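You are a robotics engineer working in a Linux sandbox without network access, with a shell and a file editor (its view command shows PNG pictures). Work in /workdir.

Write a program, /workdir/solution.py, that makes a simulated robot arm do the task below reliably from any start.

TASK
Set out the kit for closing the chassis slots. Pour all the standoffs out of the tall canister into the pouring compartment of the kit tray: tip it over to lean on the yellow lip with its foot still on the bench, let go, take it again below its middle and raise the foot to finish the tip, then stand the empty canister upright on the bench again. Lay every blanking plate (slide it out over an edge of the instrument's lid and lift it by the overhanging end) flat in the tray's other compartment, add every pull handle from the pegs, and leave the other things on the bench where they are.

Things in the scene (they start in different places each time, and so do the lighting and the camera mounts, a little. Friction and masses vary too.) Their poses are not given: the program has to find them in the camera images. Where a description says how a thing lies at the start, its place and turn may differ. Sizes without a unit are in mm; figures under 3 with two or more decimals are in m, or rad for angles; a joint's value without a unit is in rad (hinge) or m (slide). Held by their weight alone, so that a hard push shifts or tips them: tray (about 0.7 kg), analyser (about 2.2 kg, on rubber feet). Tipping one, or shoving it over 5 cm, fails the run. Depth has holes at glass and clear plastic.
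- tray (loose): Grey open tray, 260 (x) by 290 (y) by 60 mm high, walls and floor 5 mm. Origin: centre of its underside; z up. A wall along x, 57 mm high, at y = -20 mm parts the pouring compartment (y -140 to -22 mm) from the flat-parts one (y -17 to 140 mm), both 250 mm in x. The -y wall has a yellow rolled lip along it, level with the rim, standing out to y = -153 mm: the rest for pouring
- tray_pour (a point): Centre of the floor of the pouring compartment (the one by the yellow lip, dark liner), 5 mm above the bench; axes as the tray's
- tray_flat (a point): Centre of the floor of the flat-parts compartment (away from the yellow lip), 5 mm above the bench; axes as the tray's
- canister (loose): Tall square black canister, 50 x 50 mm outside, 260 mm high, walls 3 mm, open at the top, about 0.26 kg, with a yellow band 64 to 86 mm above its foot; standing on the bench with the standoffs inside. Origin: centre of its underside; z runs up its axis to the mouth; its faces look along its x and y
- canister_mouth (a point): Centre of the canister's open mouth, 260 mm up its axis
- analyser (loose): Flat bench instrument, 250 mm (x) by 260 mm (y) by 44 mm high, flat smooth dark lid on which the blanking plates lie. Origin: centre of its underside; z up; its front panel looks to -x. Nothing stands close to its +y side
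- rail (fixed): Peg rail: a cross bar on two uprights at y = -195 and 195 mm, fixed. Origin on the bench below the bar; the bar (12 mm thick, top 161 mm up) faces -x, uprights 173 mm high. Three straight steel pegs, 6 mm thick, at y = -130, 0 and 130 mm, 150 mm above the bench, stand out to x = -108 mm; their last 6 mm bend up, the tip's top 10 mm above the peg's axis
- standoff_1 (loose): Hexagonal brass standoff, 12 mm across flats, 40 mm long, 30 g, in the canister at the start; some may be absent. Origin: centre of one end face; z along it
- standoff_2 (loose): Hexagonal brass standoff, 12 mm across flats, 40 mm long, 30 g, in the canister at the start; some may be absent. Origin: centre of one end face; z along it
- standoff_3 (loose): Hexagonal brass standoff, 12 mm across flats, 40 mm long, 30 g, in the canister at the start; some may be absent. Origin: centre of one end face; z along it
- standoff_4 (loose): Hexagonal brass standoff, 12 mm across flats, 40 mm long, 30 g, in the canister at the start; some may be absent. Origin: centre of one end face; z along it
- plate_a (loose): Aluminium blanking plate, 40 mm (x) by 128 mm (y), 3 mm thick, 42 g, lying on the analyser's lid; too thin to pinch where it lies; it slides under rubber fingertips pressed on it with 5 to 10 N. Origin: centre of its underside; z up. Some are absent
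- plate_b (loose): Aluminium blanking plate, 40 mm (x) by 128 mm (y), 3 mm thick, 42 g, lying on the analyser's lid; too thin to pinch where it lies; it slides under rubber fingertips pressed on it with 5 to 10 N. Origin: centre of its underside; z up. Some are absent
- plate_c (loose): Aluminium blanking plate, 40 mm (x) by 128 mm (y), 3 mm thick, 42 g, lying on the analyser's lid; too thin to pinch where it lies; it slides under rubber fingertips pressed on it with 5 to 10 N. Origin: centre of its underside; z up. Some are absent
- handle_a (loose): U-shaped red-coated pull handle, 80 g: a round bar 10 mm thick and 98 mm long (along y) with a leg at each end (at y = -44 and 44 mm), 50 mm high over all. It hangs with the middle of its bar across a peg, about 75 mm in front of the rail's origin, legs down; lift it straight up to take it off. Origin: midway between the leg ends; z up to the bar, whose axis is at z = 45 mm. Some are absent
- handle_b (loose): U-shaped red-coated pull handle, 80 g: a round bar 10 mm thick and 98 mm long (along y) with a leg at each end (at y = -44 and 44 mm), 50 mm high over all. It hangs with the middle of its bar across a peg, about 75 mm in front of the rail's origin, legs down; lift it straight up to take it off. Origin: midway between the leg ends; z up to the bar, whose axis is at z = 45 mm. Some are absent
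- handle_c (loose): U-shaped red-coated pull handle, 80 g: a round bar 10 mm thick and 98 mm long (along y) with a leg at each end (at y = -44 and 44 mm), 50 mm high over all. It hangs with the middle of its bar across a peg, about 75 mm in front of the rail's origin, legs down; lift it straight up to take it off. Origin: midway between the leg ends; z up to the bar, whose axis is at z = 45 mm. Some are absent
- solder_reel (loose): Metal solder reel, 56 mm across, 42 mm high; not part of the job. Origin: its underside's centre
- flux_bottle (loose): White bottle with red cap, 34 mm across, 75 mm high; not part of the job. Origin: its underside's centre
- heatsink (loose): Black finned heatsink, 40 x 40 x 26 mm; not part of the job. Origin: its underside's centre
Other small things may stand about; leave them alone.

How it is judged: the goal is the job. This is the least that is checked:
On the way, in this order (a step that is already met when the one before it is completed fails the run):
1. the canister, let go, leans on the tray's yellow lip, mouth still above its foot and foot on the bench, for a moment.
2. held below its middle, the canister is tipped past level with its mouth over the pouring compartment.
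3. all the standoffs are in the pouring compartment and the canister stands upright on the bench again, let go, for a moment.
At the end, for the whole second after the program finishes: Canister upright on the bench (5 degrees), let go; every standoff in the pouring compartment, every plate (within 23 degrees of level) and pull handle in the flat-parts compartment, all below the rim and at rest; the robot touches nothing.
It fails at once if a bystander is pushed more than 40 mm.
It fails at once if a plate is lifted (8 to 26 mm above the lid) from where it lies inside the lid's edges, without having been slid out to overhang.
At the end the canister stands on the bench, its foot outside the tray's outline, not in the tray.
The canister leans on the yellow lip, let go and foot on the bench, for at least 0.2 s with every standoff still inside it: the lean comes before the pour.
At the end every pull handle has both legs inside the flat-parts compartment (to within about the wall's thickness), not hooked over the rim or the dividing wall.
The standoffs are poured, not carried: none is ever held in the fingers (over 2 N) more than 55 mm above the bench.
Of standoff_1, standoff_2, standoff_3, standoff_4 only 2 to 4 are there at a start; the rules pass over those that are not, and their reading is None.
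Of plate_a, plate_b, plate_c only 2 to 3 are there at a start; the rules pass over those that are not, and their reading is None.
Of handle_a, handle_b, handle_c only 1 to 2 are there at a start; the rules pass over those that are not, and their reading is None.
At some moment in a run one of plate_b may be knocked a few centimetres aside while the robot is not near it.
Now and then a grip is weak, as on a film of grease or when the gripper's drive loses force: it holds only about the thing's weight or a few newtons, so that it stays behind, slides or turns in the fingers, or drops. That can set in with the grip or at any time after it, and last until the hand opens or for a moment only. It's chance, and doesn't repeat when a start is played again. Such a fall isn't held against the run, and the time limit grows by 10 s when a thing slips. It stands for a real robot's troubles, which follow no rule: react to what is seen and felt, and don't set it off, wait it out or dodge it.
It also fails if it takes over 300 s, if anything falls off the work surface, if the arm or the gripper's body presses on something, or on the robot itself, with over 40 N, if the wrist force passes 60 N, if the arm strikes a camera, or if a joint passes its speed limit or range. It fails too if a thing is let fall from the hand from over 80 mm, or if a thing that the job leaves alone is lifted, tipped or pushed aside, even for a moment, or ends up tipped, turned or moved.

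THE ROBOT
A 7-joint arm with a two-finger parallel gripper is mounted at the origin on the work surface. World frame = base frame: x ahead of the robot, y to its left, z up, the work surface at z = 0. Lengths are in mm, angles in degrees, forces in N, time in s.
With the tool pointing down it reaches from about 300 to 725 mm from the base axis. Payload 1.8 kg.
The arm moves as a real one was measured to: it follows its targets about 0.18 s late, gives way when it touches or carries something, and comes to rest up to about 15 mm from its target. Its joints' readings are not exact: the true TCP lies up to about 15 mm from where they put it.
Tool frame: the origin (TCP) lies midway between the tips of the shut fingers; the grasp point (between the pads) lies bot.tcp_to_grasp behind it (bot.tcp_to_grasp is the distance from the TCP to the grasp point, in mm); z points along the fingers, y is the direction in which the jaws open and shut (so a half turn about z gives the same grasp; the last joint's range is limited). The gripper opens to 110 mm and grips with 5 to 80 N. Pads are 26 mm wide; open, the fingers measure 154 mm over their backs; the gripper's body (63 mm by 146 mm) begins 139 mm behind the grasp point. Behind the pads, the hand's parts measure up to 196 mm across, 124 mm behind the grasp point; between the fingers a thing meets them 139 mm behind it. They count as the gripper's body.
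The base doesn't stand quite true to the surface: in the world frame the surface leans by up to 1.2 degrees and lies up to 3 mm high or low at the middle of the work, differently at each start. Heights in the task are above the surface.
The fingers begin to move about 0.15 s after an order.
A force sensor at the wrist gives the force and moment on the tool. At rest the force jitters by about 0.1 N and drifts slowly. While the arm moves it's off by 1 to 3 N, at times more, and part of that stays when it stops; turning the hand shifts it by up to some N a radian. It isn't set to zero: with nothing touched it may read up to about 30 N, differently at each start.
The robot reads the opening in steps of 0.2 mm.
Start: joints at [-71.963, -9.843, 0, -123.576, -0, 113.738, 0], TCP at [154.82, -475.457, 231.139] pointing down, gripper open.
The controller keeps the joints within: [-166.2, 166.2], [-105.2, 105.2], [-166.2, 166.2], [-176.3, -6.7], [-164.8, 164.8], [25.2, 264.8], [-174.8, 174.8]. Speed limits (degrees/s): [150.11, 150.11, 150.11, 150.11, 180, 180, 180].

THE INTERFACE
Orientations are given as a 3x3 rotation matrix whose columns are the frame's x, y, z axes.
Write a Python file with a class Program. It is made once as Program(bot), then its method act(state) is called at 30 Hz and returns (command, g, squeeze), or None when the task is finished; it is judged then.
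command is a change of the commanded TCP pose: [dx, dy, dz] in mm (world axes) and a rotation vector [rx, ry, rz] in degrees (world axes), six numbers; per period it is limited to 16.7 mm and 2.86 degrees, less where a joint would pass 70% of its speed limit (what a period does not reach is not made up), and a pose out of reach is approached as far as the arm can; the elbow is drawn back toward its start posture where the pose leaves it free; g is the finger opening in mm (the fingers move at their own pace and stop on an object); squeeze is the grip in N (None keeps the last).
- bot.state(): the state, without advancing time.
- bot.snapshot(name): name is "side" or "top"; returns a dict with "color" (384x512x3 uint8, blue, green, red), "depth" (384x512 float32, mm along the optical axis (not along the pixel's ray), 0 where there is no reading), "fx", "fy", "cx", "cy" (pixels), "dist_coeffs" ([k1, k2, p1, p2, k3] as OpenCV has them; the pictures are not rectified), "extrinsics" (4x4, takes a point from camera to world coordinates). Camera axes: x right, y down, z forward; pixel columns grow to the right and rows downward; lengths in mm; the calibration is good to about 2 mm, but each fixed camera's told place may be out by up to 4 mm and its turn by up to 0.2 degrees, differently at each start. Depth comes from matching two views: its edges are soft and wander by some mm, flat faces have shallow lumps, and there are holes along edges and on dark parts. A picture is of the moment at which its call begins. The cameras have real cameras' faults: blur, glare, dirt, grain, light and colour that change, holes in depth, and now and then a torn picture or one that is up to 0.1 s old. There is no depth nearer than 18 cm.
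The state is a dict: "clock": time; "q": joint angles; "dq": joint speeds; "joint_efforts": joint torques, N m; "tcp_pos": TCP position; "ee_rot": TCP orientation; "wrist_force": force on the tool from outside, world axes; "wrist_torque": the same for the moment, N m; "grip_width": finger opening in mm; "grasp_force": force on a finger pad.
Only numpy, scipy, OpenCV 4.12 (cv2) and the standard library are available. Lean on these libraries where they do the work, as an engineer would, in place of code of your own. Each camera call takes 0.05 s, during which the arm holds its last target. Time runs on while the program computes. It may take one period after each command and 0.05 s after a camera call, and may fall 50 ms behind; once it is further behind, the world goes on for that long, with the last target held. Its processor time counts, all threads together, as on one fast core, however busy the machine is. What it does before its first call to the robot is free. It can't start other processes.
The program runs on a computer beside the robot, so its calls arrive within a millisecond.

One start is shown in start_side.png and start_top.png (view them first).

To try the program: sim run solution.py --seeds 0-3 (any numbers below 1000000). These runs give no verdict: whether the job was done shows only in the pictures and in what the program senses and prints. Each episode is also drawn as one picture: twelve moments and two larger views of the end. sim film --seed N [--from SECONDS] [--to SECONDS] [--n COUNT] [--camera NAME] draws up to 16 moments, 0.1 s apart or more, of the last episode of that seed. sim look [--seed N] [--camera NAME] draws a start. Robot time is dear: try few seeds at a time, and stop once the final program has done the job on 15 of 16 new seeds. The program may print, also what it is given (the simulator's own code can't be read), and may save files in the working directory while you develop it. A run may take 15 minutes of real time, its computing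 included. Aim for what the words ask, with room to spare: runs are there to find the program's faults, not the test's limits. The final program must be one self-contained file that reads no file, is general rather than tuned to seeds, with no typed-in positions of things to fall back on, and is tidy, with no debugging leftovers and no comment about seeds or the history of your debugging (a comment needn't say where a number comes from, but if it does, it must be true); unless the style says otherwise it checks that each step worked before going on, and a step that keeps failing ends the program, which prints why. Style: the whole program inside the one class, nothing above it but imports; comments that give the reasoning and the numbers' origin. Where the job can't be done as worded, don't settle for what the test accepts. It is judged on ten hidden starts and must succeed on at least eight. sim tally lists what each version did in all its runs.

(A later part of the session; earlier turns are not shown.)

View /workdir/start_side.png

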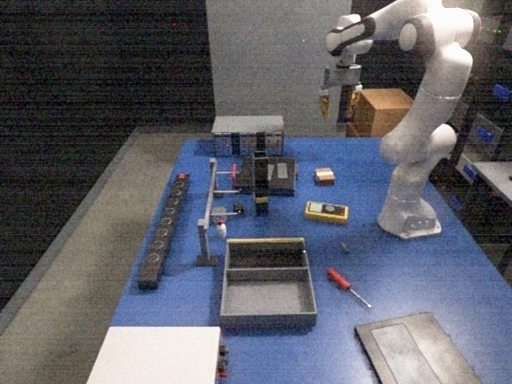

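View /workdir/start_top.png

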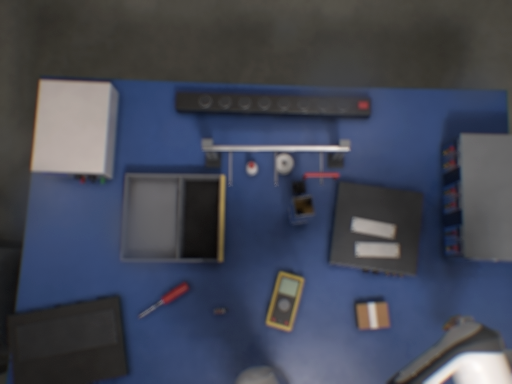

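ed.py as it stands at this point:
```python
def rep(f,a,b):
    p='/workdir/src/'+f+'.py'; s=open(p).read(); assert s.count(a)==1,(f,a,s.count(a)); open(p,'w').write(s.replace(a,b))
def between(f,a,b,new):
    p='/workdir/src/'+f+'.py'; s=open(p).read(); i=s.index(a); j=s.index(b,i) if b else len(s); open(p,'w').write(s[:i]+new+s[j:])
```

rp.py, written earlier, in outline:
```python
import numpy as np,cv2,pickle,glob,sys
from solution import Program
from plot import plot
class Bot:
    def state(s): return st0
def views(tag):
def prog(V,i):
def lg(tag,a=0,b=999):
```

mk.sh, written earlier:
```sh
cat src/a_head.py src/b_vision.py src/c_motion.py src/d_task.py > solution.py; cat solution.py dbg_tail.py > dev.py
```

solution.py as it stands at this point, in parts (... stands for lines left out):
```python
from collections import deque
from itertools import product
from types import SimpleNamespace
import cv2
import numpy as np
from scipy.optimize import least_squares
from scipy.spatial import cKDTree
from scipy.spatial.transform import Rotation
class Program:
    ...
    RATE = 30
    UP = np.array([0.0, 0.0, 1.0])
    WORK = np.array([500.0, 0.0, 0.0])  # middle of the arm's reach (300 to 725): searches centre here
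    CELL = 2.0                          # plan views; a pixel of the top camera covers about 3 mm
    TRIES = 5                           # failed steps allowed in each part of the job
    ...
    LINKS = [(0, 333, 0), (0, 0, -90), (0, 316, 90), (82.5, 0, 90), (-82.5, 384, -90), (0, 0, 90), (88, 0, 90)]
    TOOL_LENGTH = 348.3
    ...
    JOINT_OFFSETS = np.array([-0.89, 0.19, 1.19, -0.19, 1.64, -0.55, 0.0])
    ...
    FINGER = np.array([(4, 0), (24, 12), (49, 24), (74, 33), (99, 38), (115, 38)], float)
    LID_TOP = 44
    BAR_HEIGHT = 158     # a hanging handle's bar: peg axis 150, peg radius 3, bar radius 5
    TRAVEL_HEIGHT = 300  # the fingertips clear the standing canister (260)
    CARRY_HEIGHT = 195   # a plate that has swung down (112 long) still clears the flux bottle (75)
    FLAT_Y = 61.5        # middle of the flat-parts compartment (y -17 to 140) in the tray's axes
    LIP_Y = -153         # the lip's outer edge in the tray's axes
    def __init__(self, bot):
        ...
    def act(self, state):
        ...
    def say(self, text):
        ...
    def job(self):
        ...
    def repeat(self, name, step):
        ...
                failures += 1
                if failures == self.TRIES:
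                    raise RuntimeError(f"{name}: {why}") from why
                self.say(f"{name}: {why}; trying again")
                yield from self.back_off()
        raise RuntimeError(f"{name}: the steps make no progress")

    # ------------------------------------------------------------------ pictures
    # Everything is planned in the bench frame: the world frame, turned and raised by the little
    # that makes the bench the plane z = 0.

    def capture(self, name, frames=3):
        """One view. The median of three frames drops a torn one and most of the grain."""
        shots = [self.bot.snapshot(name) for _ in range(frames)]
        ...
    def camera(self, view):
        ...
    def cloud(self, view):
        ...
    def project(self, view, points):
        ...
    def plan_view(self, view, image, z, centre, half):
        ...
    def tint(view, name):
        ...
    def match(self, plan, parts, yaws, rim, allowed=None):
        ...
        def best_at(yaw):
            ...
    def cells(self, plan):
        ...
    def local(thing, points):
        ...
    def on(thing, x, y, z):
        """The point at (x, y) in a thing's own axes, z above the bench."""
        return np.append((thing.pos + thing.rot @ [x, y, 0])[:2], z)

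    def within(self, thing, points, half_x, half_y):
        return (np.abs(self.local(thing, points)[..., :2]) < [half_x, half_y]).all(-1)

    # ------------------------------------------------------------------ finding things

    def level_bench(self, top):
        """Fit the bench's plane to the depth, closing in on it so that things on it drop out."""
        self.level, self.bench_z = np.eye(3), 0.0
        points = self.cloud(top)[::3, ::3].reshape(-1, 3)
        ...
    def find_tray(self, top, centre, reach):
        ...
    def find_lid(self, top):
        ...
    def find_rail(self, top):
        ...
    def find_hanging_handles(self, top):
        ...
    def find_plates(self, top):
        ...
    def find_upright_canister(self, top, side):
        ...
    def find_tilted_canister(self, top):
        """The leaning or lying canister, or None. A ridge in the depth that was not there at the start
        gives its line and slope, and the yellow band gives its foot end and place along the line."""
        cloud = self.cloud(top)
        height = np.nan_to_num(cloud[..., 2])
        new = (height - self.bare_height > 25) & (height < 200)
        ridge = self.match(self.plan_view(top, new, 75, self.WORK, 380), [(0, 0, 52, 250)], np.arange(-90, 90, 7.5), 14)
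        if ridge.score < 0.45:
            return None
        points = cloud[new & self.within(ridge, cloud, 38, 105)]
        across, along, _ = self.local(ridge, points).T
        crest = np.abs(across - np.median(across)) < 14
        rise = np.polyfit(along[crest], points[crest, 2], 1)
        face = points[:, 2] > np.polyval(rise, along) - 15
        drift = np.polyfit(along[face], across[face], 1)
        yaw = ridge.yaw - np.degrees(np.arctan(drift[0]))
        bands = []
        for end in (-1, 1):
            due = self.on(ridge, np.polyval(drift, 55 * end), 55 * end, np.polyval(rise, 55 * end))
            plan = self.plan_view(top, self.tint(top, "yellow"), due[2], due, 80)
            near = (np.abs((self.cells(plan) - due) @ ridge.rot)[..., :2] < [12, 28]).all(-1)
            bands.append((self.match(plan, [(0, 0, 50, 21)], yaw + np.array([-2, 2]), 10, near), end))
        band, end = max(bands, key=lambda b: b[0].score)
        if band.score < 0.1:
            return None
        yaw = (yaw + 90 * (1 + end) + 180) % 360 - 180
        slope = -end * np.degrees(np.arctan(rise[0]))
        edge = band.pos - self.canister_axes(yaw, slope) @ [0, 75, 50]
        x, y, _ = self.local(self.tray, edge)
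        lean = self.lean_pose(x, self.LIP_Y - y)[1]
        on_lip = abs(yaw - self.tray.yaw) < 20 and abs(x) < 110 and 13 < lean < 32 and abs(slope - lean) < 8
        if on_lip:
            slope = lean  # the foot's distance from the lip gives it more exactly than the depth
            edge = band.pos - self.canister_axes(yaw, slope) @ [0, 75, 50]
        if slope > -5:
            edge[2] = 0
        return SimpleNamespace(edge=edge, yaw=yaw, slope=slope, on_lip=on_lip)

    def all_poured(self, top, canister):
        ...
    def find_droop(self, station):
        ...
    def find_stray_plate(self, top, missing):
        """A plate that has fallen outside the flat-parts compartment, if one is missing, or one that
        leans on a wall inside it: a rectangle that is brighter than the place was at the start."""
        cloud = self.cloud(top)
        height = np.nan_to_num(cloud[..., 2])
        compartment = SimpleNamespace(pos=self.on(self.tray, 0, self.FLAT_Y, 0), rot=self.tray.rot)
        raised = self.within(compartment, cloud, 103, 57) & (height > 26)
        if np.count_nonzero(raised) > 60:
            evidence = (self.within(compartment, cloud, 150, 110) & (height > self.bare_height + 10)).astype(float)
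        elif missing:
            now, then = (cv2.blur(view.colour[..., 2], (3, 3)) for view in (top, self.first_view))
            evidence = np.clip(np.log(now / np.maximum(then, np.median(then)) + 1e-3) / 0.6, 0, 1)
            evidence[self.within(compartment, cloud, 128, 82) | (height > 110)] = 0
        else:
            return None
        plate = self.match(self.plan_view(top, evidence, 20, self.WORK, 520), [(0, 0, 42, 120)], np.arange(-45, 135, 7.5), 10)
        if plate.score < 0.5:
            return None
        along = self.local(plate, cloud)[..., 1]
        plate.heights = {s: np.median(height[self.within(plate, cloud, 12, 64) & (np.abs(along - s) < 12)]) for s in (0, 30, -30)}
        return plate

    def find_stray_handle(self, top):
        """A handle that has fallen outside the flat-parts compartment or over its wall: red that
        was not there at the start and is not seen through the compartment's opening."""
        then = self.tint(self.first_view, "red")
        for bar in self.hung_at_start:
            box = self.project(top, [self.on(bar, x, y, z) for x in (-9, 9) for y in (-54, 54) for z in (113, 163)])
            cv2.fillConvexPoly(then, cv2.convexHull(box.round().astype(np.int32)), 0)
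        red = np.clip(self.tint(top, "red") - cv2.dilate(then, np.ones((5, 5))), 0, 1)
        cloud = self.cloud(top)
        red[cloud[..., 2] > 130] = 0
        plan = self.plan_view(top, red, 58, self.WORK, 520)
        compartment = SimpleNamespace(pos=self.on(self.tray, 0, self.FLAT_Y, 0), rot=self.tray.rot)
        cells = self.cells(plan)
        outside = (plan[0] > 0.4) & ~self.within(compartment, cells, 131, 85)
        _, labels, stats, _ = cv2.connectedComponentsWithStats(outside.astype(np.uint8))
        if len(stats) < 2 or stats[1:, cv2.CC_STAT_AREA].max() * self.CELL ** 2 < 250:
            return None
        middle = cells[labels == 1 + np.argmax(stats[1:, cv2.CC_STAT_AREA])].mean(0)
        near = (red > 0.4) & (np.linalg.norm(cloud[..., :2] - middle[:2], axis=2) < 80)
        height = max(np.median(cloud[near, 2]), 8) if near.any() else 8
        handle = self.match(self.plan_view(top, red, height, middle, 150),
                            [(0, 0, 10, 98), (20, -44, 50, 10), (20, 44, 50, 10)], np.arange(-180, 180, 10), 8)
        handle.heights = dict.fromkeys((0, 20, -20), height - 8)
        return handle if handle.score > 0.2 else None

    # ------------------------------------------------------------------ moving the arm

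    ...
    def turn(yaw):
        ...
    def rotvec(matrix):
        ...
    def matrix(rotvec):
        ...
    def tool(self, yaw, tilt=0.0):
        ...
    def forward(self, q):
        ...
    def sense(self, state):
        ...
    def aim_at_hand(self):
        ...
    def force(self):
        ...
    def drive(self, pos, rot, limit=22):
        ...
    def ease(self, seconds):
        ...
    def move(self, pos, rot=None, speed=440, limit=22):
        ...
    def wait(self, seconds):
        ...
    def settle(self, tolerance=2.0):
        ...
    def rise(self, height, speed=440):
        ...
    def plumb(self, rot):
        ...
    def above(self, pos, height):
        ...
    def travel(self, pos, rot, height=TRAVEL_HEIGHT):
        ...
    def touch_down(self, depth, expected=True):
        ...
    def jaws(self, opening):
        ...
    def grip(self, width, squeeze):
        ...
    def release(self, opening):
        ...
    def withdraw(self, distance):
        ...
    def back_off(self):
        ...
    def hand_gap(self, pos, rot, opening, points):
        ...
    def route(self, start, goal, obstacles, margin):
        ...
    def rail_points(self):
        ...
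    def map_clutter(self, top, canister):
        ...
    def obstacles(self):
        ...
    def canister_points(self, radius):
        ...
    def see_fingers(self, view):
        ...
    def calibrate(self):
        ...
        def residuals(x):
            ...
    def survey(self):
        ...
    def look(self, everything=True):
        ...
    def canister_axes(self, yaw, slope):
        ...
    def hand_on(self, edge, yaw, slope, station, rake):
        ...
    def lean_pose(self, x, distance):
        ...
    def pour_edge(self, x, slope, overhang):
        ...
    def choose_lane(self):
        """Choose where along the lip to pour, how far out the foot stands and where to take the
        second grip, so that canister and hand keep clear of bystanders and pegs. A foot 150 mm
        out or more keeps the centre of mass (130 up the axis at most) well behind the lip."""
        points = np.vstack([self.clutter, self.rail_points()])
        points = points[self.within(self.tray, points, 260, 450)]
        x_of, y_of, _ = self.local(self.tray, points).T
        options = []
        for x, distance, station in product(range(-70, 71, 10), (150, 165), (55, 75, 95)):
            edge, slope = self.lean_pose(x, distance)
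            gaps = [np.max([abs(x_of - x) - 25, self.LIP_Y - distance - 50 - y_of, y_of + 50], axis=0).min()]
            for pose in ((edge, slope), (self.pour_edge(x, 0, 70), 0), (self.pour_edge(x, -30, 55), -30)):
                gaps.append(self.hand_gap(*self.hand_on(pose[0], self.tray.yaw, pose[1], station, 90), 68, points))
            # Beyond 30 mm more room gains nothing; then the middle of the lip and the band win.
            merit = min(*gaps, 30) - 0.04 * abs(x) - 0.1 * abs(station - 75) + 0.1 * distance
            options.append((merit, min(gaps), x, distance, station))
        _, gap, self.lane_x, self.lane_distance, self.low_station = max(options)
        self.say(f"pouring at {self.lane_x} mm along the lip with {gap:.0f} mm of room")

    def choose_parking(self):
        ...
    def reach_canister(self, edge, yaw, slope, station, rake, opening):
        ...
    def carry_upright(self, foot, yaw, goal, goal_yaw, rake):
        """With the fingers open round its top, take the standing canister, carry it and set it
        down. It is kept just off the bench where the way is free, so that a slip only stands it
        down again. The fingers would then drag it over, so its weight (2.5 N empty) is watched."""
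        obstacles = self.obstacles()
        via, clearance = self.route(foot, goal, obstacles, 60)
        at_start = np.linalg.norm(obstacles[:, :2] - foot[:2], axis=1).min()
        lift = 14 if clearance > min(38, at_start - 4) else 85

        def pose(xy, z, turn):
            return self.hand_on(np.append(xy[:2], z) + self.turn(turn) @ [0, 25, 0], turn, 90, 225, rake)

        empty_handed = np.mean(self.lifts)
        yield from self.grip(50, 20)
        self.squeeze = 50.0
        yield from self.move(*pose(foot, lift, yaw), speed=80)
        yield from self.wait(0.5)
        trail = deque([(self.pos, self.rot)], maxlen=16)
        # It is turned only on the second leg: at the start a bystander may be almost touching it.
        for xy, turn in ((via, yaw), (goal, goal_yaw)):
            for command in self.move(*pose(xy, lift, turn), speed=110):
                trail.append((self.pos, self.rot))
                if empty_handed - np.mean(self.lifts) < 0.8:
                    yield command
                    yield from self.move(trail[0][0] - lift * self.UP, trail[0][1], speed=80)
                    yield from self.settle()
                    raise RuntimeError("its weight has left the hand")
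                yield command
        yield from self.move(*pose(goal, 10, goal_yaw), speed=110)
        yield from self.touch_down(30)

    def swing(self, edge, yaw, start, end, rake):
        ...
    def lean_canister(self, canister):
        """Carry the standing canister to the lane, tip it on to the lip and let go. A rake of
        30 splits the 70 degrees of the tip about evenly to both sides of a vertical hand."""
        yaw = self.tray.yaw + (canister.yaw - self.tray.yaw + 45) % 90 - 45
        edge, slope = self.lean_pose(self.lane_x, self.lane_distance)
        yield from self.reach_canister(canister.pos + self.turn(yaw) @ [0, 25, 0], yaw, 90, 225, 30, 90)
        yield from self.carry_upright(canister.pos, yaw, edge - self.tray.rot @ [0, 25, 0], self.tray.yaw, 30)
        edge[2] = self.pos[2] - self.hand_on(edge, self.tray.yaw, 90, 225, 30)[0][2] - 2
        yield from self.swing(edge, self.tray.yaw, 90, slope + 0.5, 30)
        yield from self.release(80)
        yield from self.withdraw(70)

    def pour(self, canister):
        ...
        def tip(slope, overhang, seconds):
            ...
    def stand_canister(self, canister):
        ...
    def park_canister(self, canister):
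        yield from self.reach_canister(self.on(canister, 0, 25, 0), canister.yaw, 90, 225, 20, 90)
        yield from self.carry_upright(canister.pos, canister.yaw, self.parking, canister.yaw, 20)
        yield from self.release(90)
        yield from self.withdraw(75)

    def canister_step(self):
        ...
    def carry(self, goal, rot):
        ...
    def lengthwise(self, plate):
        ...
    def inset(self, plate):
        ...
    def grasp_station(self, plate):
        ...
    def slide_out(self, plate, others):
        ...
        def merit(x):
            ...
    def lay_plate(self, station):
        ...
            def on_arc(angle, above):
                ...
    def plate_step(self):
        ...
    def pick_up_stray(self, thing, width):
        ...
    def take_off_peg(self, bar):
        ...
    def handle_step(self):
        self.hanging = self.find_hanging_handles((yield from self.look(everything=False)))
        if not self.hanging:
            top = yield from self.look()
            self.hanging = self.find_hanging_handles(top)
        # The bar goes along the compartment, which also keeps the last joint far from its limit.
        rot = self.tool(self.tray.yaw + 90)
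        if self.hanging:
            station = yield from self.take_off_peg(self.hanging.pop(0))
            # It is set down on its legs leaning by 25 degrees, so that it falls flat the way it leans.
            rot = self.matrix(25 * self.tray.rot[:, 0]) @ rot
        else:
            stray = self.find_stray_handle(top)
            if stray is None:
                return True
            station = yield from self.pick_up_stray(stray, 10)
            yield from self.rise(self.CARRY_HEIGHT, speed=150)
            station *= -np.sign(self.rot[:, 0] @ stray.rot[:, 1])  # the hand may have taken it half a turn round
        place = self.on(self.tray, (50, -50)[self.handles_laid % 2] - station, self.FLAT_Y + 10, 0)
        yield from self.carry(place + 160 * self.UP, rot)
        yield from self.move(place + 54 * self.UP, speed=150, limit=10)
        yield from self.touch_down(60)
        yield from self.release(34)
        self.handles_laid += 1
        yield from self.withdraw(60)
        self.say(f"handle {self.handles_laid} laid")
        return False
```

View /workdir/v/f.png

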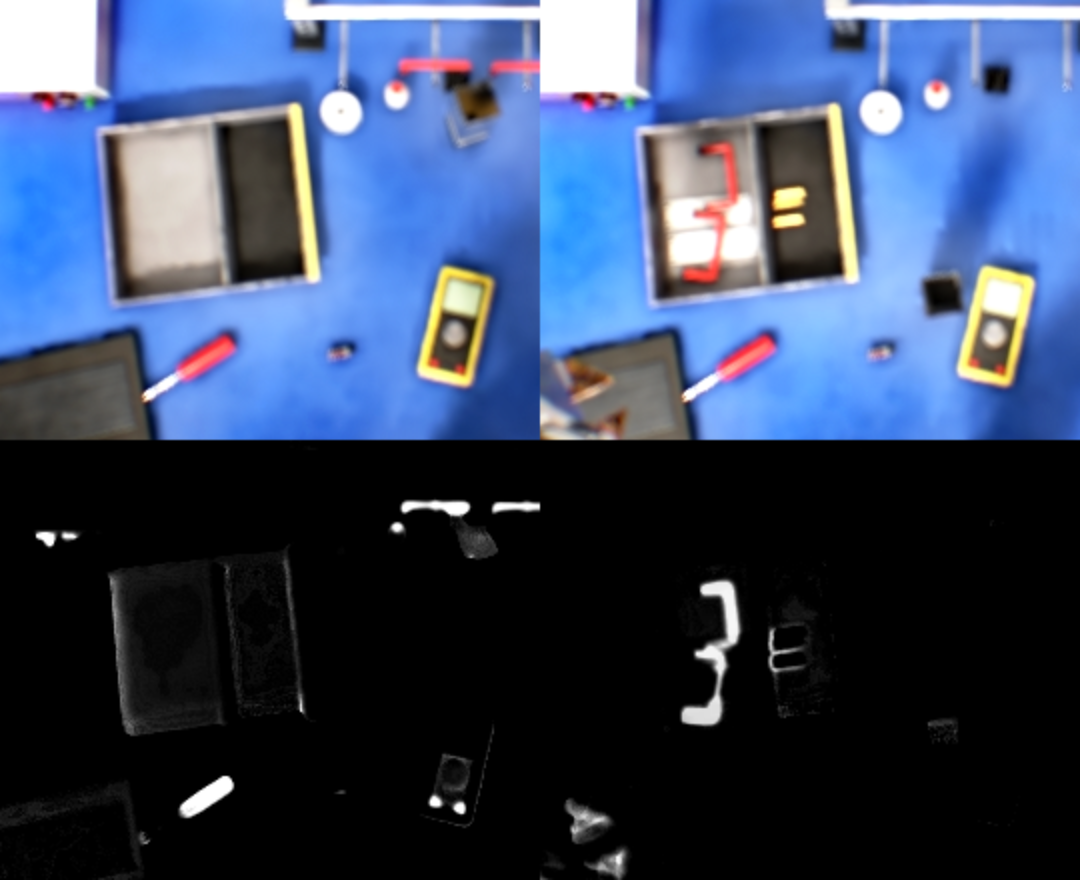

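```bash
cd /workdir; python3 - <<'E'
from ed import *
between('b_vision',"        red = np.clip(self.tint(top, \"red\") - cv2.dilate","        plan = self.plan_view(top, red, 58",'''        cloud = self.cloud(top)
        # Brass and the orange fingers have red fringes, so red beside yellow does not count.
        ignored = (then > 0.25) | (self.tint(top, "yellow") > 0.6) | (cloud[..., 2] > 130)
        red = np.where(cv2.dilate(ignored.astype(np.uint8), np.ones((5, 5))), 0, self.tint(top, "red"))
''')
between('b_vision',"        handle.heights =","    # ---------" if False else None,'''        handle.heights = dict.fromkeys((0, 20, -20), height - 8)
        corners = np.array([self.on(handle, x, y, 0) for x in (0, 42) for y in (-44, 44)])
        return handle if handle.score > 0.25 and not self.within(compartment, corners, 128, 81).all() else None

''')
rep('d_task',"        yaw = self.tray.yaw + (canister.yaw - self.tray.yaw + 45) % 90 - 45\n","")
rep('d_task',"self.reach_canister(canister.pos + self.turn(yaw) @ [0, 25, 0], yaw, 90","self.reach_canister(self.on(canister, 0, 25, 0), canister.yaw, 90")
rep('d_task',"self.carry_upright(canister.pos, yaw, edge","self.carry_upright(canister.pos, canister.yaw, edge")
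rep('d_task',"        yield from self.move(*pose(goal, 10, goal_yaw), speed=110)\n",'''        # Friction leaves the hand up to 2 degrees askew, which puts the foot 8 mm to one side.
        yield from self.wait(0.3)
        jaw = self.rot[:, 1]
        yield from self.move(pose(goal, 10, goal_yaw)[0] - 225 * self.hand_rot[2, 1] * jaw, speed=110)
''')
rep('d_task',"range(-70, 71, 10), (150","range(-80, 81, 10), (150")
rep('d_task',"(50, -50)[self.handles_laid % 2]","(-57, 57)[self.handles_laid % 2]")
E
sh mk.sh; python3 -c "
from rp import *
for t in('r41192','r76157','r41424','r71338','r69620','r76675','r77343'):
  V=views(t); p=prog(V,len(V)-1); print(t,[(i,p.find_stray_handle(V[i][1])) for i in range(len(V)-4,len(V)) if V[i][1].name=='top'])
"; cat solution.py
```

```text
r41192 [(32, None), (33, None), (34, None), (35, None)]
r76157 [(23, namespace(pos=array([ 658.11358025, -164.42469136,  106.79630103]), yaw=np.float64(-180.0), rot=array([[-1.0000000e+00,  1.2246468e-16,  0.0000000e+00],
       [-1.2246468e-16, -1.0000000e+00,  0.0000000e+00],
       [ 0.0000000e+00,  0.0000000e+00,  1.0000000e+00]]), score=0.46381548047065735, heights={0: np.float64(98.79630102790247), 20: np.float64(98.79630102790247), -20: np.float64(98.79630102790247)})), (24, namespace(pos=array([ 661.18681319, -167.71978022,   99.85491533]), yaw=np.float64(-180.0), rot=array([[-1.0000000e+00,  1.2246468e-16,  0.0000000e+00],
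       [-1.2246468e-16, -1.0000000e+00,  0.0000000e+00],
       [ 0.0000000e+00,  0.0000000e+00,  1.0000000e+00]]), score=0.44244059920310974, heights={0: np.float64(91.85491533402433), 20: np.float64(91.85491533402433), -20: np.float64(91.85491533402433)})), (25, None), (26, None)]
r41424 [(24, namespace(pos=array([643.49295775, -41.84507042, 116.09713663]), yaw=np.float64(-184.0), rot=array([[-0.99756405, -0.06975647,  0.        ],
       [ 0.06975647, -0.99756405,  0.        ],
       [ 0.        ,  0.        ,  1.        ]]), score=0.371831476688385, heights={0: np.float64(108.09713663266211), 20: np.float64(108.09713663266211), -20: np.float64(108.09713663266211)})), (25, namespace(pos=array([ 629.47019868, -174.70198675,  119.41721942]), yaw=np.float64(-184.0), rot=array([[-0.99756405, -0.06975647,  0.        ],
       [ 0.06975647, -0.99756405,  0.        ],
       [ 0.        ,  0.        ,  1.        ]]), score=0.33862054347991943, heights={0: np.float64(111.41721941971537), 20: np.float64(111.41721941971537), -20: np.float64(111.41721941971537)})), (26, None), (27, None)]
r71338 [(24, namespace(pos=array([660.7311828 ,  93.05376344, 113.09167036]), yaw=np.float64(-184.0), rot=array([[-0.99756405, -0.06975647,  0.        ],
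       [ 0.06975647, -0.99756405,  0.        ],
       [ 0.        ,  0.        ,  1.        ]]), score=0.2771057188510895, heights={0: np.float64(105.09167036234112), 20: np.float64(105.09167036234112), -20: np.float64(105.09167036234112)})), (25, None), (26, None), (27, None)]
r69620 [(25, namespace(pos=array([671.82741117, -96.14213198,  66.70028344]), yaw=np.float64(-174.0), rot=array([[-0.9945219 ,  0.10452846,  0.        ],
       [-0.10452846, -0.9945219 ,  0.        ],
       [ 0.        ,  0.        ,  1.        ]]), score=0.32326820492744446, heights={0: np.float64(58.70028344061609), 20: np.float64(58.70028344061609), -20: np.float64(58.70028344061609)})), (26, namespace(pos=array([663.70212766, -93.41489362, 109.02508606]), yaw=np.float64(-174.0), rot=array([[-0.9945219 ,  0.10452846,  0.        ],
       [-0.10452846, -0.9945219 ,  0.        ],
       [ 0.        ,  0.        ,  1.        ]]), score=0.3428337275981903, heights={0: np.float64(101.0250860639228), 20: np.float64(101.0250860639228), -20: np.float64(101.0250860639228)})), (27, None), (28, None)]
r76675 [(19, namespace(pos=array([613.86721992, 109.95020747, 116.84438271]), yaw=np.float64(-182.0), rot=array([[-0.99939083, -0.0348995 ,  0.        ],
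       [ 0.0348995 , -0.99939083,  0.        ],
       [ 0.        ,  0.        ,  1.        ]]), score=0.2844192087650299, heights={0: np.float64(108.84438271332294), 20: np.float64(108.84438271332294), -20: np.float64(108.84438271332294)})), (20, None), (21, None), (22, None)]
r77343 [(27, namespace(pos=array([408.51226158,  29.9400545 ,   8.        ]), yaw=np.float64(0.0), rot=array([[ 1., -0.,  0.],
       [ 0.,  1.,  0.],
       [ 0.,  0.,  1.]]), score=0.6289941072463989, heights={0: 0, 20: 0, -20: 0})), (28, namespace(pos=array([410.05774278,  29.72178478,   8.        ]), yaw=np.float64(0.0), rot=array([[ 1., -0.,  0.],
       [ 0.,  1.,  0.],
       [ 0.,  0.,  1.]]), score=0.6362965703010559, heights={0: 0, 20: 0, -20: 0})), (29, None), (30, None)]
from collections import deque
from itertools import product
from types import SimpleNamespace

import cv2
import numpy as np
from scipy.optimize import least_squares
from scipy.spatial import cKDTree
from scipy.spatial.transform import Rotation


class Program:
    """Pours the standoffs, then lays the blanking plates and the pull handles in the kit tray.

    The job is one generator that yields a command each period. Each part of it is a loop of
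    "look, then do the next thing that the picture calls for", so a slip or a knock is put right
    by the next turn of the loop. A step that goes wrong raises RuntimeError; a part that keeps
    going wrong ends the program. Units are mm, degrees, N and s. Sizes of things are those of the
    task's description unless a comment says otherwise.
    """

    RATE = 30
    UP = np.array([0.0, 0.0, 1.0])
    WORK = np.array([500.0, 0.0, 0.0])  # middle of the arm's reach (300 to 725): searches centre here
    CELL = 2.0                          # plan views; a pixel of the top camera covers about 3 mm
    TRIES = 5                           # failed steps allowed in each part of the job

    # The arm's modified Denavit-Hartenberg table (a, d, alpha), a Franka's; with the tool length it
    # reproduces the TCP that the robot reports.
    LINKS = [(0, 333, 0), (0, 0, -90), (0, 316, 90), (82.5, 0, 90), (-82.5, 384, -90), (0, 0, 90), (88, 0, 90)]
    TOOL_LENGTH = 348.3
    # True joint angles less the readings, fitted to about 150 pictures of the fingers (2 mm rms).
    # They are refined at each start, together with the cameras' places.
    JOINT_OFFSETS = np.array([-0.89, 0.19, 1.19, -0.19, 1.64, -0.55, 0.0])
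    # A finger's outline as (distance behind the TCP, thickness), fitted to the same pictures.
    FINGER = np.array([(4, 0), (24, 12), (49, 24), (74, 33), (99, 38), (115, 38)], float)

    LID_TOP = 44
    BAR_HEIGHT = 158     # a hanging handle's bar: peg axis 150, peg radius 3, bar radius 5
    TRAVEL_HEIGHT = 300  # the fingertips clear the standing canister (260)
    CARRY_HEIGHT = 195   # a plate that has swung down (112 long) still clears the flux bottle (75)
    FLAT_Y = 61.5        # middle of the flat-parts compartment (y -17 to 140) in the tray's axes
    LIP_Y = -153         # the lip's outer edge in the tray's axes

    def __init__(self, bot):
        self.bot = bot
        self.rays = {}
        self.camera_shift = {"top": np.zeros(3), "side": np.zeros(3)}
        self.joint_offsets = self.JOINT_OFFSETS
        self.level, self.bench_z, self.height_error = np.eye(3), 0.0, 0.0
        self.lifts = deque(maxlen=8)  # the last quarter second of upward wrist force
        self.sense(bot.state())
        self.tare = self.state["wrist_force"]
        self.sent_pos, self.sent_rot = self.state["tcp_pos"], self.state["ee_rot"]
        self.trim, self.turn_trim = np.zeros(3), np.zeros(3)
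        self.pressing = False
        self.opening, self.squeeze = 110.0, 20.0
        self.held_width = None
        self.poured = False
        self.plate_contrast, self.plate_count = 0.0, 0
        self.plates_laid, self.handles_laid = 0, 0
        self.aim_at_hand()
        self.steps = self.job()

    def act(self, state):
        self.sense(state)
        return next(self.steps, None)

    def say(self, text):
        print(f"{self.state['clock']:6.1f} s  {text}")

    def job(self):
        try:
            yield from self.survey()
            # The canister goes first because it may stand in the hand's way to the pegs and the lid.
            yield from self.repeat("canister", self.canister_step)
            yield from self.repeat("plates", self.plate_step)
            yield from self.repeat("handles", self.handle_step)
            self.say("finished")
        except RuntimeError as why:
            self.say(f"giving up: {why}")

    def repeat(self, name, step):
        """Run a step until it reports that its part of the job is done."""
        failures = 0
        # No part needs more than four steps when all goes well; twelve means going in circles.
        for _ in range(12):
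            try:
                if (yield from step()):
                    return
            except RuntimeError as why:
                failures += 1
                if failures == self.TRIES:
                    raise RuntimeError(f"{name}: {why}") from why
                self.say(f"{name}: {why}; trying again")
                yield from self.back_off()
        raise RuntimeError(f"{name}: the steps make no progress")

    # ------------------------------------------------------------------ pictures
    # Everything is planned in the bench frame: the world frame, turned and raised by the little
    # that makes the bench the plane z = 0.

    def capture(self, name, frames=3):
        """One view. The median of three frames drops a torn one and most of the grain."""
        shots = [self.bot.snapshot(name) for _ in range(frames)]
        s = shots[0]
        depths = np.array([x["depth"] for x in shots])
        count = (depths > 0).sum(0)
        depth = np.where(2 * count > frames, depths.sum(0) / np.maximum(count, 1), np.nan)
        matrix = np.array([[s["fx"], 0, s["cx"]], [0, s["fy"], s["cy"]], [0, 0, 1]])
        if name not in self.rays:
            pixels = np.indices(depth.shape, float)[::-1].reshape(2, -1).T.copy()
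            flat = cv2.undistortPoints(pixels[:, None], matrix, s["dist_coeffs"])
            self.rays[name] = cv2.convertPointsToHomogeneous(flat).reshape(*depth.shape, 3)
        colour = np.sort([x["color"] for x in shots], axis=0)[frames // 2].astype(np.float32)
        # Glare lays a smooth white veil over the picture: the darkest value nearby measures it.
        darkest = cv2.erode(cv2.blur(colour.min(2), (3, 3)), np.ones((41, 41)))
        veil = np.minimum(cv2.GaussianBlur(darkest, (0, 0), 16), 235)[..., None]
        colour = np.maximum(255 * (colour - veil) / (255 - veil) + 15, 0)
        return SimpleNamespace(name=name, matrix=matrix, dist=s["dist_coeffs"], told=s["extrinsics"],
                               colour=colour, depth=depth)

    def camera(self, view):
        """Rotation and place of a camera in the bench frame, corrected by the hand-eye fit."""
        place = view.told[:3, 3] + self.camera_shift[view.name]
        return self.level @ view.told[:3, :3], self.level @ place - self.UP * self.bench_z

    def cloud(self, view):
        """The point that each pixel sees, NaN in the holes."""
        rot, place = self.camera(view)
        return (self.rays[view.name] * view.depth[..., None]) @ rot.T + place

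    def project(self, view, points):
        rot, place = self.camera(view)
        local = (np.reshape(points, (-1, 3)) - place) @ rot
        return cv2.projectPoints(local, np.zeros(3), np.zeros(3), view.matrix, view.dist)[0][:, 0]

    def plan_view(self, view, image, z, centre, half):
        """The image laid out on the level plane at height z, in a square about centre, with
        columns along x and rows along y. Whatever is at that height appears true to size, so its
        place comes from the sharp colour picture and not from the lumpy depth."""
        rot, place = self.camera(view)
        corner = np.array([centre[0] - half, centre[1] - half, z])
        to_ray = rot.T @ np.column_stack([[self.CELL, 0, 0], [0, self.CELL, 0], corner - place])
        size = (int(2 * half / self.CELL) + 1,) * 2
        maps = cv2.initUndistortRectifyMap(view.matrix, view.dist, np.linalg.inv(to_ray), np.eye(3),
                                           size, cv2.CV_32FC1)
        return cv2.remap(image.astype(np.float32), *maps, cv2.INTER_LINEAR), corner

    @staticmethod
    def tint(view, name):
        """How strongly each pixel has a colour, 0 to 1. Ratios, so that the light's level drops
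        out; the 40 in the divisor keeps the grain of dark pixels from counting."""
        b, g, r = cv2.split(view.colour)
        excess = {"yellow": np.minimum(r, g) - b,
                  "orange": np.minimum(r - b, 3.5 * (r - g)),
                  "red": r - np.maximum(g, b) - np.abs(g - b) / 2}[name]
        return np.clip(5 * excess / (b + g + r + 40), 0, 1)

    def match(self, plan, parts, yaws, rim, allowed=None):
        """Best place for a shape in a plan view. The shape is a union of rectangles (x, y, length
        in x, length in y); its score is the mean inside less the mean in a rim round it."""
        image, corner = plan
        reach = int((max(np.hypot(abs(x) + a / 2, abs(y) + b / 2) for x, y, a, b in parts) + rim)
                    / self.CELL) + 2
        gy, gx = np.mgrid[-reach:reach + 1, -reach:reach + 1] * self.CELL

        def best_at(yaw):
            c, s = np.cos(np.radians(yaw)), np.sin(np.radians(yaw))
            u, v = c * gx + s * gy, c * gy - s * gx
            outside = np.min([np.maximum(abs(u - x) - a / 2, abs(v - y) - b / 2)
                              for x, y, a, b in parts], axis=0)
            inner = np.clip(0.5 - outside / self.CELL, 0, 1)
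            ring = np.clip(0.5 - (outside - rim) / self.CELL, 0, 1) - inner
            scores = cv2.filter2D(image, -1, (inner / inner.sum() - ring / ring.sum()).astype(np.float32))
            _, score, _, cell = cv2.minMaxLoc(scores, None if allowed is None else allowed.astype(np.uint8))
            return score, yaw, cell

        coarse = max(map(best_at, yaws))[1]
        score, yaw, cell = max(map(best_at, coarse + np.linspace(-0.6, 0.6, 7) * (yaws[1] - yaws[0])))
        return SimpleNamespace(pos=corner + self.CELL * np.array([*cell, 0]), yaw=yaw,
                               rot=self.turn(yaw), score=score)

    def cells(self, plan):
        """The bench-frame point of every cell of a plan view."""
        image, corner = plan
        rows, columns = np.indices(image.shape[:2])
        return corner + self.CELL * np.dstack([columns, rows, 0 * rows])

    @staticmethod
    def local(thing, points):
        return (points - thing.pos) @ thing.rot

    @staticmethod
    def on(thing, x, y, z):
        """The point at (x, y) in a thing's own axes, z above the bench."""
        return np.append((thing.pos + thing.rot @ [x, y, 0])[:2], z)

    def within(self, thing, points, half_x, half_y):
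        return (np.abs(self.local(thing, points)[..., :2]) < [half_x, half_y]).all(-1)

    # ------------------------------------------------------------------ finding things

    def level_bench(self, top):
        """Fit the bench's plane to the depth, closing in on it so that things on it drop out."""
        self.level, self.bench_z = np.eye(3), 0.0
        points = self.cloud(top)[::3, ::3].reshape(-1, 3)
        points = points[(np.abs(points - self.WORK)[:, :2] < [330, 520]).all(1)]
        terms = np.column_stack([points[:, :2], np.ones(len(points))])
        plane = np.zeros(3)
        for band in (25, 15, 10, 7, 7):
            near = np.abs(points[:, 2] - terms @ plane) < band
            plane = np.linalg.lstsq(terms[near], points[near, 2], rcond=None)[0]
        self.level = Rotation.from_rotvec([-plane[1], plane[0], 0]).as_matrix()
< truncated lines 242-955 >
...ease(seconds):
                stage[:] = start_slope + u * (slope - start_slope), start_overhang + u * (overhang - start_overhang)
                yield self.drive(*self.hand_on(self.pour_edge(x, *stage), self.tray.yaw, stage[0], station, 90), 15)

        stage = [min(canister.slope - 6, 14), 72]
        yield from self.move(*self.hand_on(self.pour_edge(x, *stage), self.tray.yaw, stage[0], station, 90), speed=80)
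        yield from tip(-12, 58, 1.4)
        # Slowly, with the mouth low, so that the standoffs slide out gently; 52 degrees beats a
        # friction of 1.2. Drawing the mouth back up then frees any that jam against the first ones.
        yield from tip(-52, 52, 4.0)
        yield from tip(-52, 24, 1.2)
        yield from self.wait(0.6)
        self.poured = True
        yield from tip(-15, 45, 1.6)
        yield from tip(12, 66, 1.4)
        edge, slope = self.lean_pose(x, self.lane_distance + 8)
        yield from self.move(*self.hand_on(edge + 2 * self.UP, self.tray.yaw, slope, station, 90), speed=60, limit=10)
        yield from self.settle()
        yield from self.release(68)
        yield from self.withdraw(80)

    def stand_canister(self, canister):
        """Take the leaning or lying canister near its mouth, swing it upright and, if it is
        empty, carry it to its parking place."""
        rake = 40 - canister.slope / 2
        yield from self.reach_canister(canister.edge, canister.yaw, canister.slope, 225, rake, 80)
        yield from self.grip(50, 20)
        yield from self.swing(canister.edge - 2 * self.UP, canister.yaw, canister.slope, 90, rake)
        if self.poured:
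            # Letting go for a moment lets it settle square on its foot.
            yield from self.settle()
            yield from self.release(66)
            yield from self.wait(0.3)
            foot = canister.edge - self.turn(canister.yaw) @ [0, 25, 0]
            yield from self.carry_upright(foot, canister.yaw, self.parking, canister.yaw, rake)
        yield from self.release(90)
        yield from self.withdraw(75)

    def park_canister(self, canister):
        yield from self.reach_canister(self.on(canister, 0, 25, 0), canister.yaw, 90, 225, 20, 90)
        yield from self.carry_upright(canister.pos, canister.yaw, self.parking, canister.yaw, 20)
        yield from self.release(90)
        yield from self.withdraw(75)

    def canister_step(self):
        canister, self.canister = self.canister, None
        if canister is None:
            top = yield from self.look()
            self.tray = self.find_tray(top, self.tray.pos, 40)
            canister = self.find_tilted_canister(top) or self.find_upright_canister(top, self.capture("side"))
            if canister is None:
                raise RuntimeError("it is not to be seen")
            if canister.slope == 90 and self.poured:
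                self.poured = self.all_poured(top, canister)
        self.say(f"canister at {canister.slope:.0f} degrees, {'poured' if self.poured else 'not poured'}")
        if canister.slope == 90 and not self.poured:
            yield from self.lean_canister(canister)
        elif canister.slope == 90:
            if np.linalg.norm(canister.pos - self.parking) < 40:
                self.canister = canister
                return True
            yield from self.park_canister(canister)
        elif canister.slope < -5 or (canister.on_lip and not self.poured):
            yield from self.pour(canister)
        else:
            yield from self.stand_canister(canister)
        return False

    # ------------------------------------------------------------------ the plates

    def carry(self, goal, rot):
        """Carry what is held round the rail and the canister to a point over the tray. The fingers
        are 50 to 60 mm wide each way at the height of the canister's top."""
        via, _ = self.route(self.pos, goal, np.vstack([self.rail_points(), self.canister_points(50)]), 70)
        yield from self.move(np.append(via, max(self.pos[2], goal[2])), speed=350)
        yield from self.move(goal, rot, speed=350)

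    def lengthwise(self, plate):
        """The plate with its axes chosen so that +y is the end toward the lid's +y edge."""
        yaw = self.lid.yaw + (plate.yaw - self.lid.yaw + 90) % 180 - 90
        return SimpleNamespace(pos=plate.pos, yaw=yaw, rot=self.turn(yaw))

    def inset(self, plate):
        """How far the plate's middle lies inside the lid's +y edge."""
        return 130 - self.local(self.lid, plate.pos)[1]

    def grasp_station(self, plate):
        """How far from its middle to take the plate, so that the open fingers (26 wide, 34 from
        the centre line to their backs) pass 7 mm clear of the lid; None if it overhangs too little."""
        skew = np.radians(abs(plate.yaw - self.lid.yaw))
        station = max(48, 13 + (self.inset(plate) + 7 + 34 * np.sin(skew)) / max(np.cos(skew), 0.1))
        return station if station < 63 and self.inset(plate) < 32 else None

    def slide_out(self, plate, others):
        """Press on the plate and slide it until its middle is 23 mm inside the lid's +y edge: 41 mm
        overhang and it is safe from toppling. A skewed one must go a little further for both fingers
        to clear the lid. The place along the edge is chosen for room from pegs and bystanders."""
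        edge_y = 130 - np.clip(40 - 0.85 * abs(plate.yaw - self.lid.yaw), 15, 23)
        start = self.local(self.lid, plate.pos)
        natural = start[0] - np.tan(np.radians(plate.yaw - self.lid.yaw)) * self.inset(plate) / 2
        points = np.vstack([self.obstacles(), self.canister_points(35)])
        points = points[~self.within(self.lid, points, 145, 145) | (points[:, 2] > 100)]
        rot = self.tool(plate.yaw)

        def merit(x):
            goal = self.on(self.lid, x, edge_y, 0)
            gap = self.hand_gap(goal + plate.rot @ [0, 45, 35], rot, 58, points)
            path = plate.pos + np.linspace(0, 1, 8)[:, None] * (goal - plate.pos)
            brushes = sum(self.within(other, path, 40, 126).sum() for other in others)
            return min(gap, 20) - 0.05 * abs(x - natural) - 0.5 * brushes

        shift = self.on(self.lid, max(range(-90, 91, 5), key=merit), edge_y, plate.pos[2]) - plate.pos
        # The fingertips press behind the middle, so that all their 26 mm stay over the lid.
        press = self.on(plate, 0, -6, self.LID_TOP + 3)
        self.opening, self.squeeze = 0.0, 20.0
        yield from self.travel(press + 12 * self.UP, rot)
        free = yield from self.touch_down(30)
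        self.pressing = True
        start, trim = self.pos, self.trim
        for u in np.concatenate([np.zeros(15), self.ease(np.linalg.norm(shift) / 65 + 0.3), np.ones(12)]):
            # 7 N is the middle of the 5 to 10 N that slide a plate.
            z = self.pos[2] + 0.15 * np.clip(self.force()[2] - free - 7, -6, 6)
            yield self.drive(np.append(start[:2] + u * shift[:2], z), self.rot)
        moved = (self.hand_pos - start) * [1, 1, 0]
        # The trim has wound up against the friction; left so, it would flick the plate on as the hand lifts.
        self.trim = trim
        yield from self.wait(0.15)
        yield from self.move(np.append(self.pos[:2], self.LID_TOP + 28), speed=100)
        self.pressing = False
        return SimpleNamespace(pos=plate.pos + moved, yaw=plate.yaw, rot=plate.rot)

    def lay_plate(self, station):
        """Lay the plate, held station mm from its middle, lengthwise across the compartment. The
        three places are 52 mm apart, and the open fingers clear the walls at the outer ones."""
        x = (-2, -54, 50)[self.plates_laid % 3]
        y = self.FLAT_Y + min(station, (station + 48) / 2)  # held at its very end, the fingers need room too
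        yield from self.rise(self.CARRY_HEIGHT, speed=220)
        yield from self.carry(self.on(self.tray, x, y, self.CARRY_HEIGHT), self.tool(self.tray.yaw))
        yield from self.settle(3.0)
        droop = self.find_droop(station)
        if droop:
            # Its low end is stood on the floor, 18 mm further from the wall for safety, and the hand
            # follows the arc about that end with the lightest grip, so that the plate swings back.
            self.say(f"the plate has swung down by {droop:.0f} degrees")
            side = np.sign(droop)
            length = 64 + side * station

            def on_arc(angle, above):
                s, c = abs(np.sin(np.radians(angle))), np.cos(np.radians(angle))
                return self.on(self.tray, x, self.FLAT_Y + side * (length * c + 18 * s - 64), max(length * s - 6 + above, 16))

            yield from self.move(on_arc(droop, 75), speed=80)
            yield from self.wait(0.8)
            yield from self.move(on_arc(droop, 15), speed=100)
            self.squeeze = 5.0
            for u in self.ease(0.6 + abs(droop) / 30):
                yield self.drive(on_arc(droop * (1 - u), 15 * max(1 - 6 * u, 0)), self.rot)
        else:
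            yield from self.move(self.on(self.tray, x, y, 75), speed=300, limit=10)
            yield from self.settle()
            yield from self.move(self.on(self.tray, x, y, 17), speed=110, limit=10)
        yield from self.touch_down(30)
        yield from self.move(self.pos + 1.5 * self.UP)
        yield from self.release(52)
        yield from self.rise(70, speed=200)

    def plate_step(self):
        plates = self.find_plates((yield from self.look(everything=False)))
        if not plates:
            top = yield from self.look()
            plates = self.find_plates(top)
        self.plate_count = max(self.plate_count, self.plates_laid + len(plates))
        if not plates:
            missing = self.plates_laid < self.plate_count
            stray = self.find_stray_plate(top, missing)
            if stray is None:
                if missing:
                    self.say("a plate was dropped and is nowhere outside its compartment: taken to be in it")
                return True
            yield from self.lay_plate((yield from self.pick_up_stray(stray, 40)))
            self.plates_laid += missing
            return False
        # One that overhangs already goes first, else the nearest: that frees the side away from the pegs.
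        plate, *others = sorted(map(self.lengthwise, plates),
                                key=lambda p: (self.grasp_station(p) is None, self.local(self.lid, p.pos)[0]))
        if self.grasp_station(plate) is None:
            plate = yield from self.slide_out(plate, others)
            yield from self.travel(self.on(self.lid, -20, -100, 130), self.tool(0), 130)
            yield from self.wait(0.25)
            seen = [p for p in self.find_plates(self.capture("top"))
                    if all(np.linalg.norm(p.pos - other.pos) > 30 for other in others)]
            # The arm's glare can wash the plate out; then it is taken to be where it was slid to.
            if seen:
                plate = self.lengthwise(min(seen, key=self.inset))
        station = self.grasp_station(plate)
        if station is None:
            raise RuntimeError("the plate does not overhang enough")
        # The pads take the plate's edges with the fingertips 9 mm below it. The grip is light
        # because the thin edges sink into the pads.
        self.opening = 58.0
        yield from self.travel(self.on(plate, 0, station, self.LID_TOP + 22), self.tool(plate.yaw), self.pos[2])
        yield from self.settle(3.0)
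        yield from self.move(self.on(plate, 0, station, self.LID_TOP - 9), speed=60, limit=8)
        yield from self.settle()
        yield from self.grip(40, 18)
        yield from self.lay_plate(station)
        self.plates_laid += 1
        self.say(f"plate {self.plates_laid} laid")
        return False

    def pick_up_stray(self, thing, width):
        """Pinch a fallen thing across its x axis. Of the stations along it whose heights are known,
        the one is taken that leaves the hand most room. The fingertips go 12 mm below that
        height, or as far as the bench lets them."""
        self.say("picking up what was dropped")
        points, rot = np.vstack([self.obstacles(), self.canister_points(35)]), self.tool(thing.yaw)
        self.opening = width + 18.0
        station = max(thing.heights, key=lambda s: min(12, self.hand_gap(self.on(thing, 0, s, 8), rot, self.opening, points)))
        yield from self.travel(self.on(thing, 0, station, 100), rot)
        yield from self.settle()
        yield from self.move(self.on(thing, 0, station, max(thing.heights[station], 4) + 20), speed=60, limit=8)
        yield from self.touch_down(32, expected=False)
        yield from self.grip(width, 18)
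        return station

    # ------------------------------------------------------------------ the handles

    def take_off_peg(self, bar):
        """The peg is under the bar's middle, so the pads (26 wide) take the bar 27 mm to one side."""
        station = 27
        self.opening = 44.0
        yield from self.travel(self.on(bar, 0, station, self.BAR_HEIGHT + 30), self.tool(bar.yaw))
        yield from self.settle(3.0)
        yield from self.move(self.on(bar, 0, station, self.BAR_HEIGHT - 14), speed=80, limit=10)
        yield from self.settle()
        yield from self.grip(10, 18)
        # Straight up until the legs' ends, 31 below the fingertips, are over the pegs' tips (160).
        yield from self.rise(self.CARRY_HEIGHT + 5, speed=100)
        yield from self.move(self.on(bar, -85, station, self.pos[2]), speed=250)
        return station

    def handle_step(self):
        self.hanging = self.find_hanging_handles((yield from self.look(everything=False)))
        if not self.hanging:
            top = yield from self.look()
            self.hanging = self.find_hanging_handles(top)
        # The bar goes along the compartment, which also keeps the last joint far from its limit.
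        rot = self.tool(self.tray.yaw + 90)
        if self.hanging:
            station = yield from self.take_off_peg(self.hanging.pop(0))
            # It is set down on its legs leaning by 25 degrees, so that it falls flat the way it leans.
            rot = self.matrix(25 * self.tray.rot[:, 0]) @ rot
        else:
            stray = self.find_stray_handle(top)
            if stray is None:
                return True
            station = yield from self.pick_up_stray(stray, 10)
            yield from self.rise(self.CARRY_HEIGHT, speed=150)
            station *= -np.sign(self.rot[:, 0] @ stray.rot[:, 1])  # the hand may have taken it half a turn round
        place = self.on(self.tray, (-57, 57)[self.handles_laid % 2] - station, self.FLAT_Y + 10, 0)
        yield from self.carry(place + 160 * self.UP, rot)
        yield from self.move(place + 54 * self.UP, speed=150, limit=10)
        yield from self.touch_down(60)
        yield from self.release(34)
        self.handles_laid += 1
        yield from self.withdraw(60)
        self.say(f"handle {self.handles_laid} laid")
        return False
```

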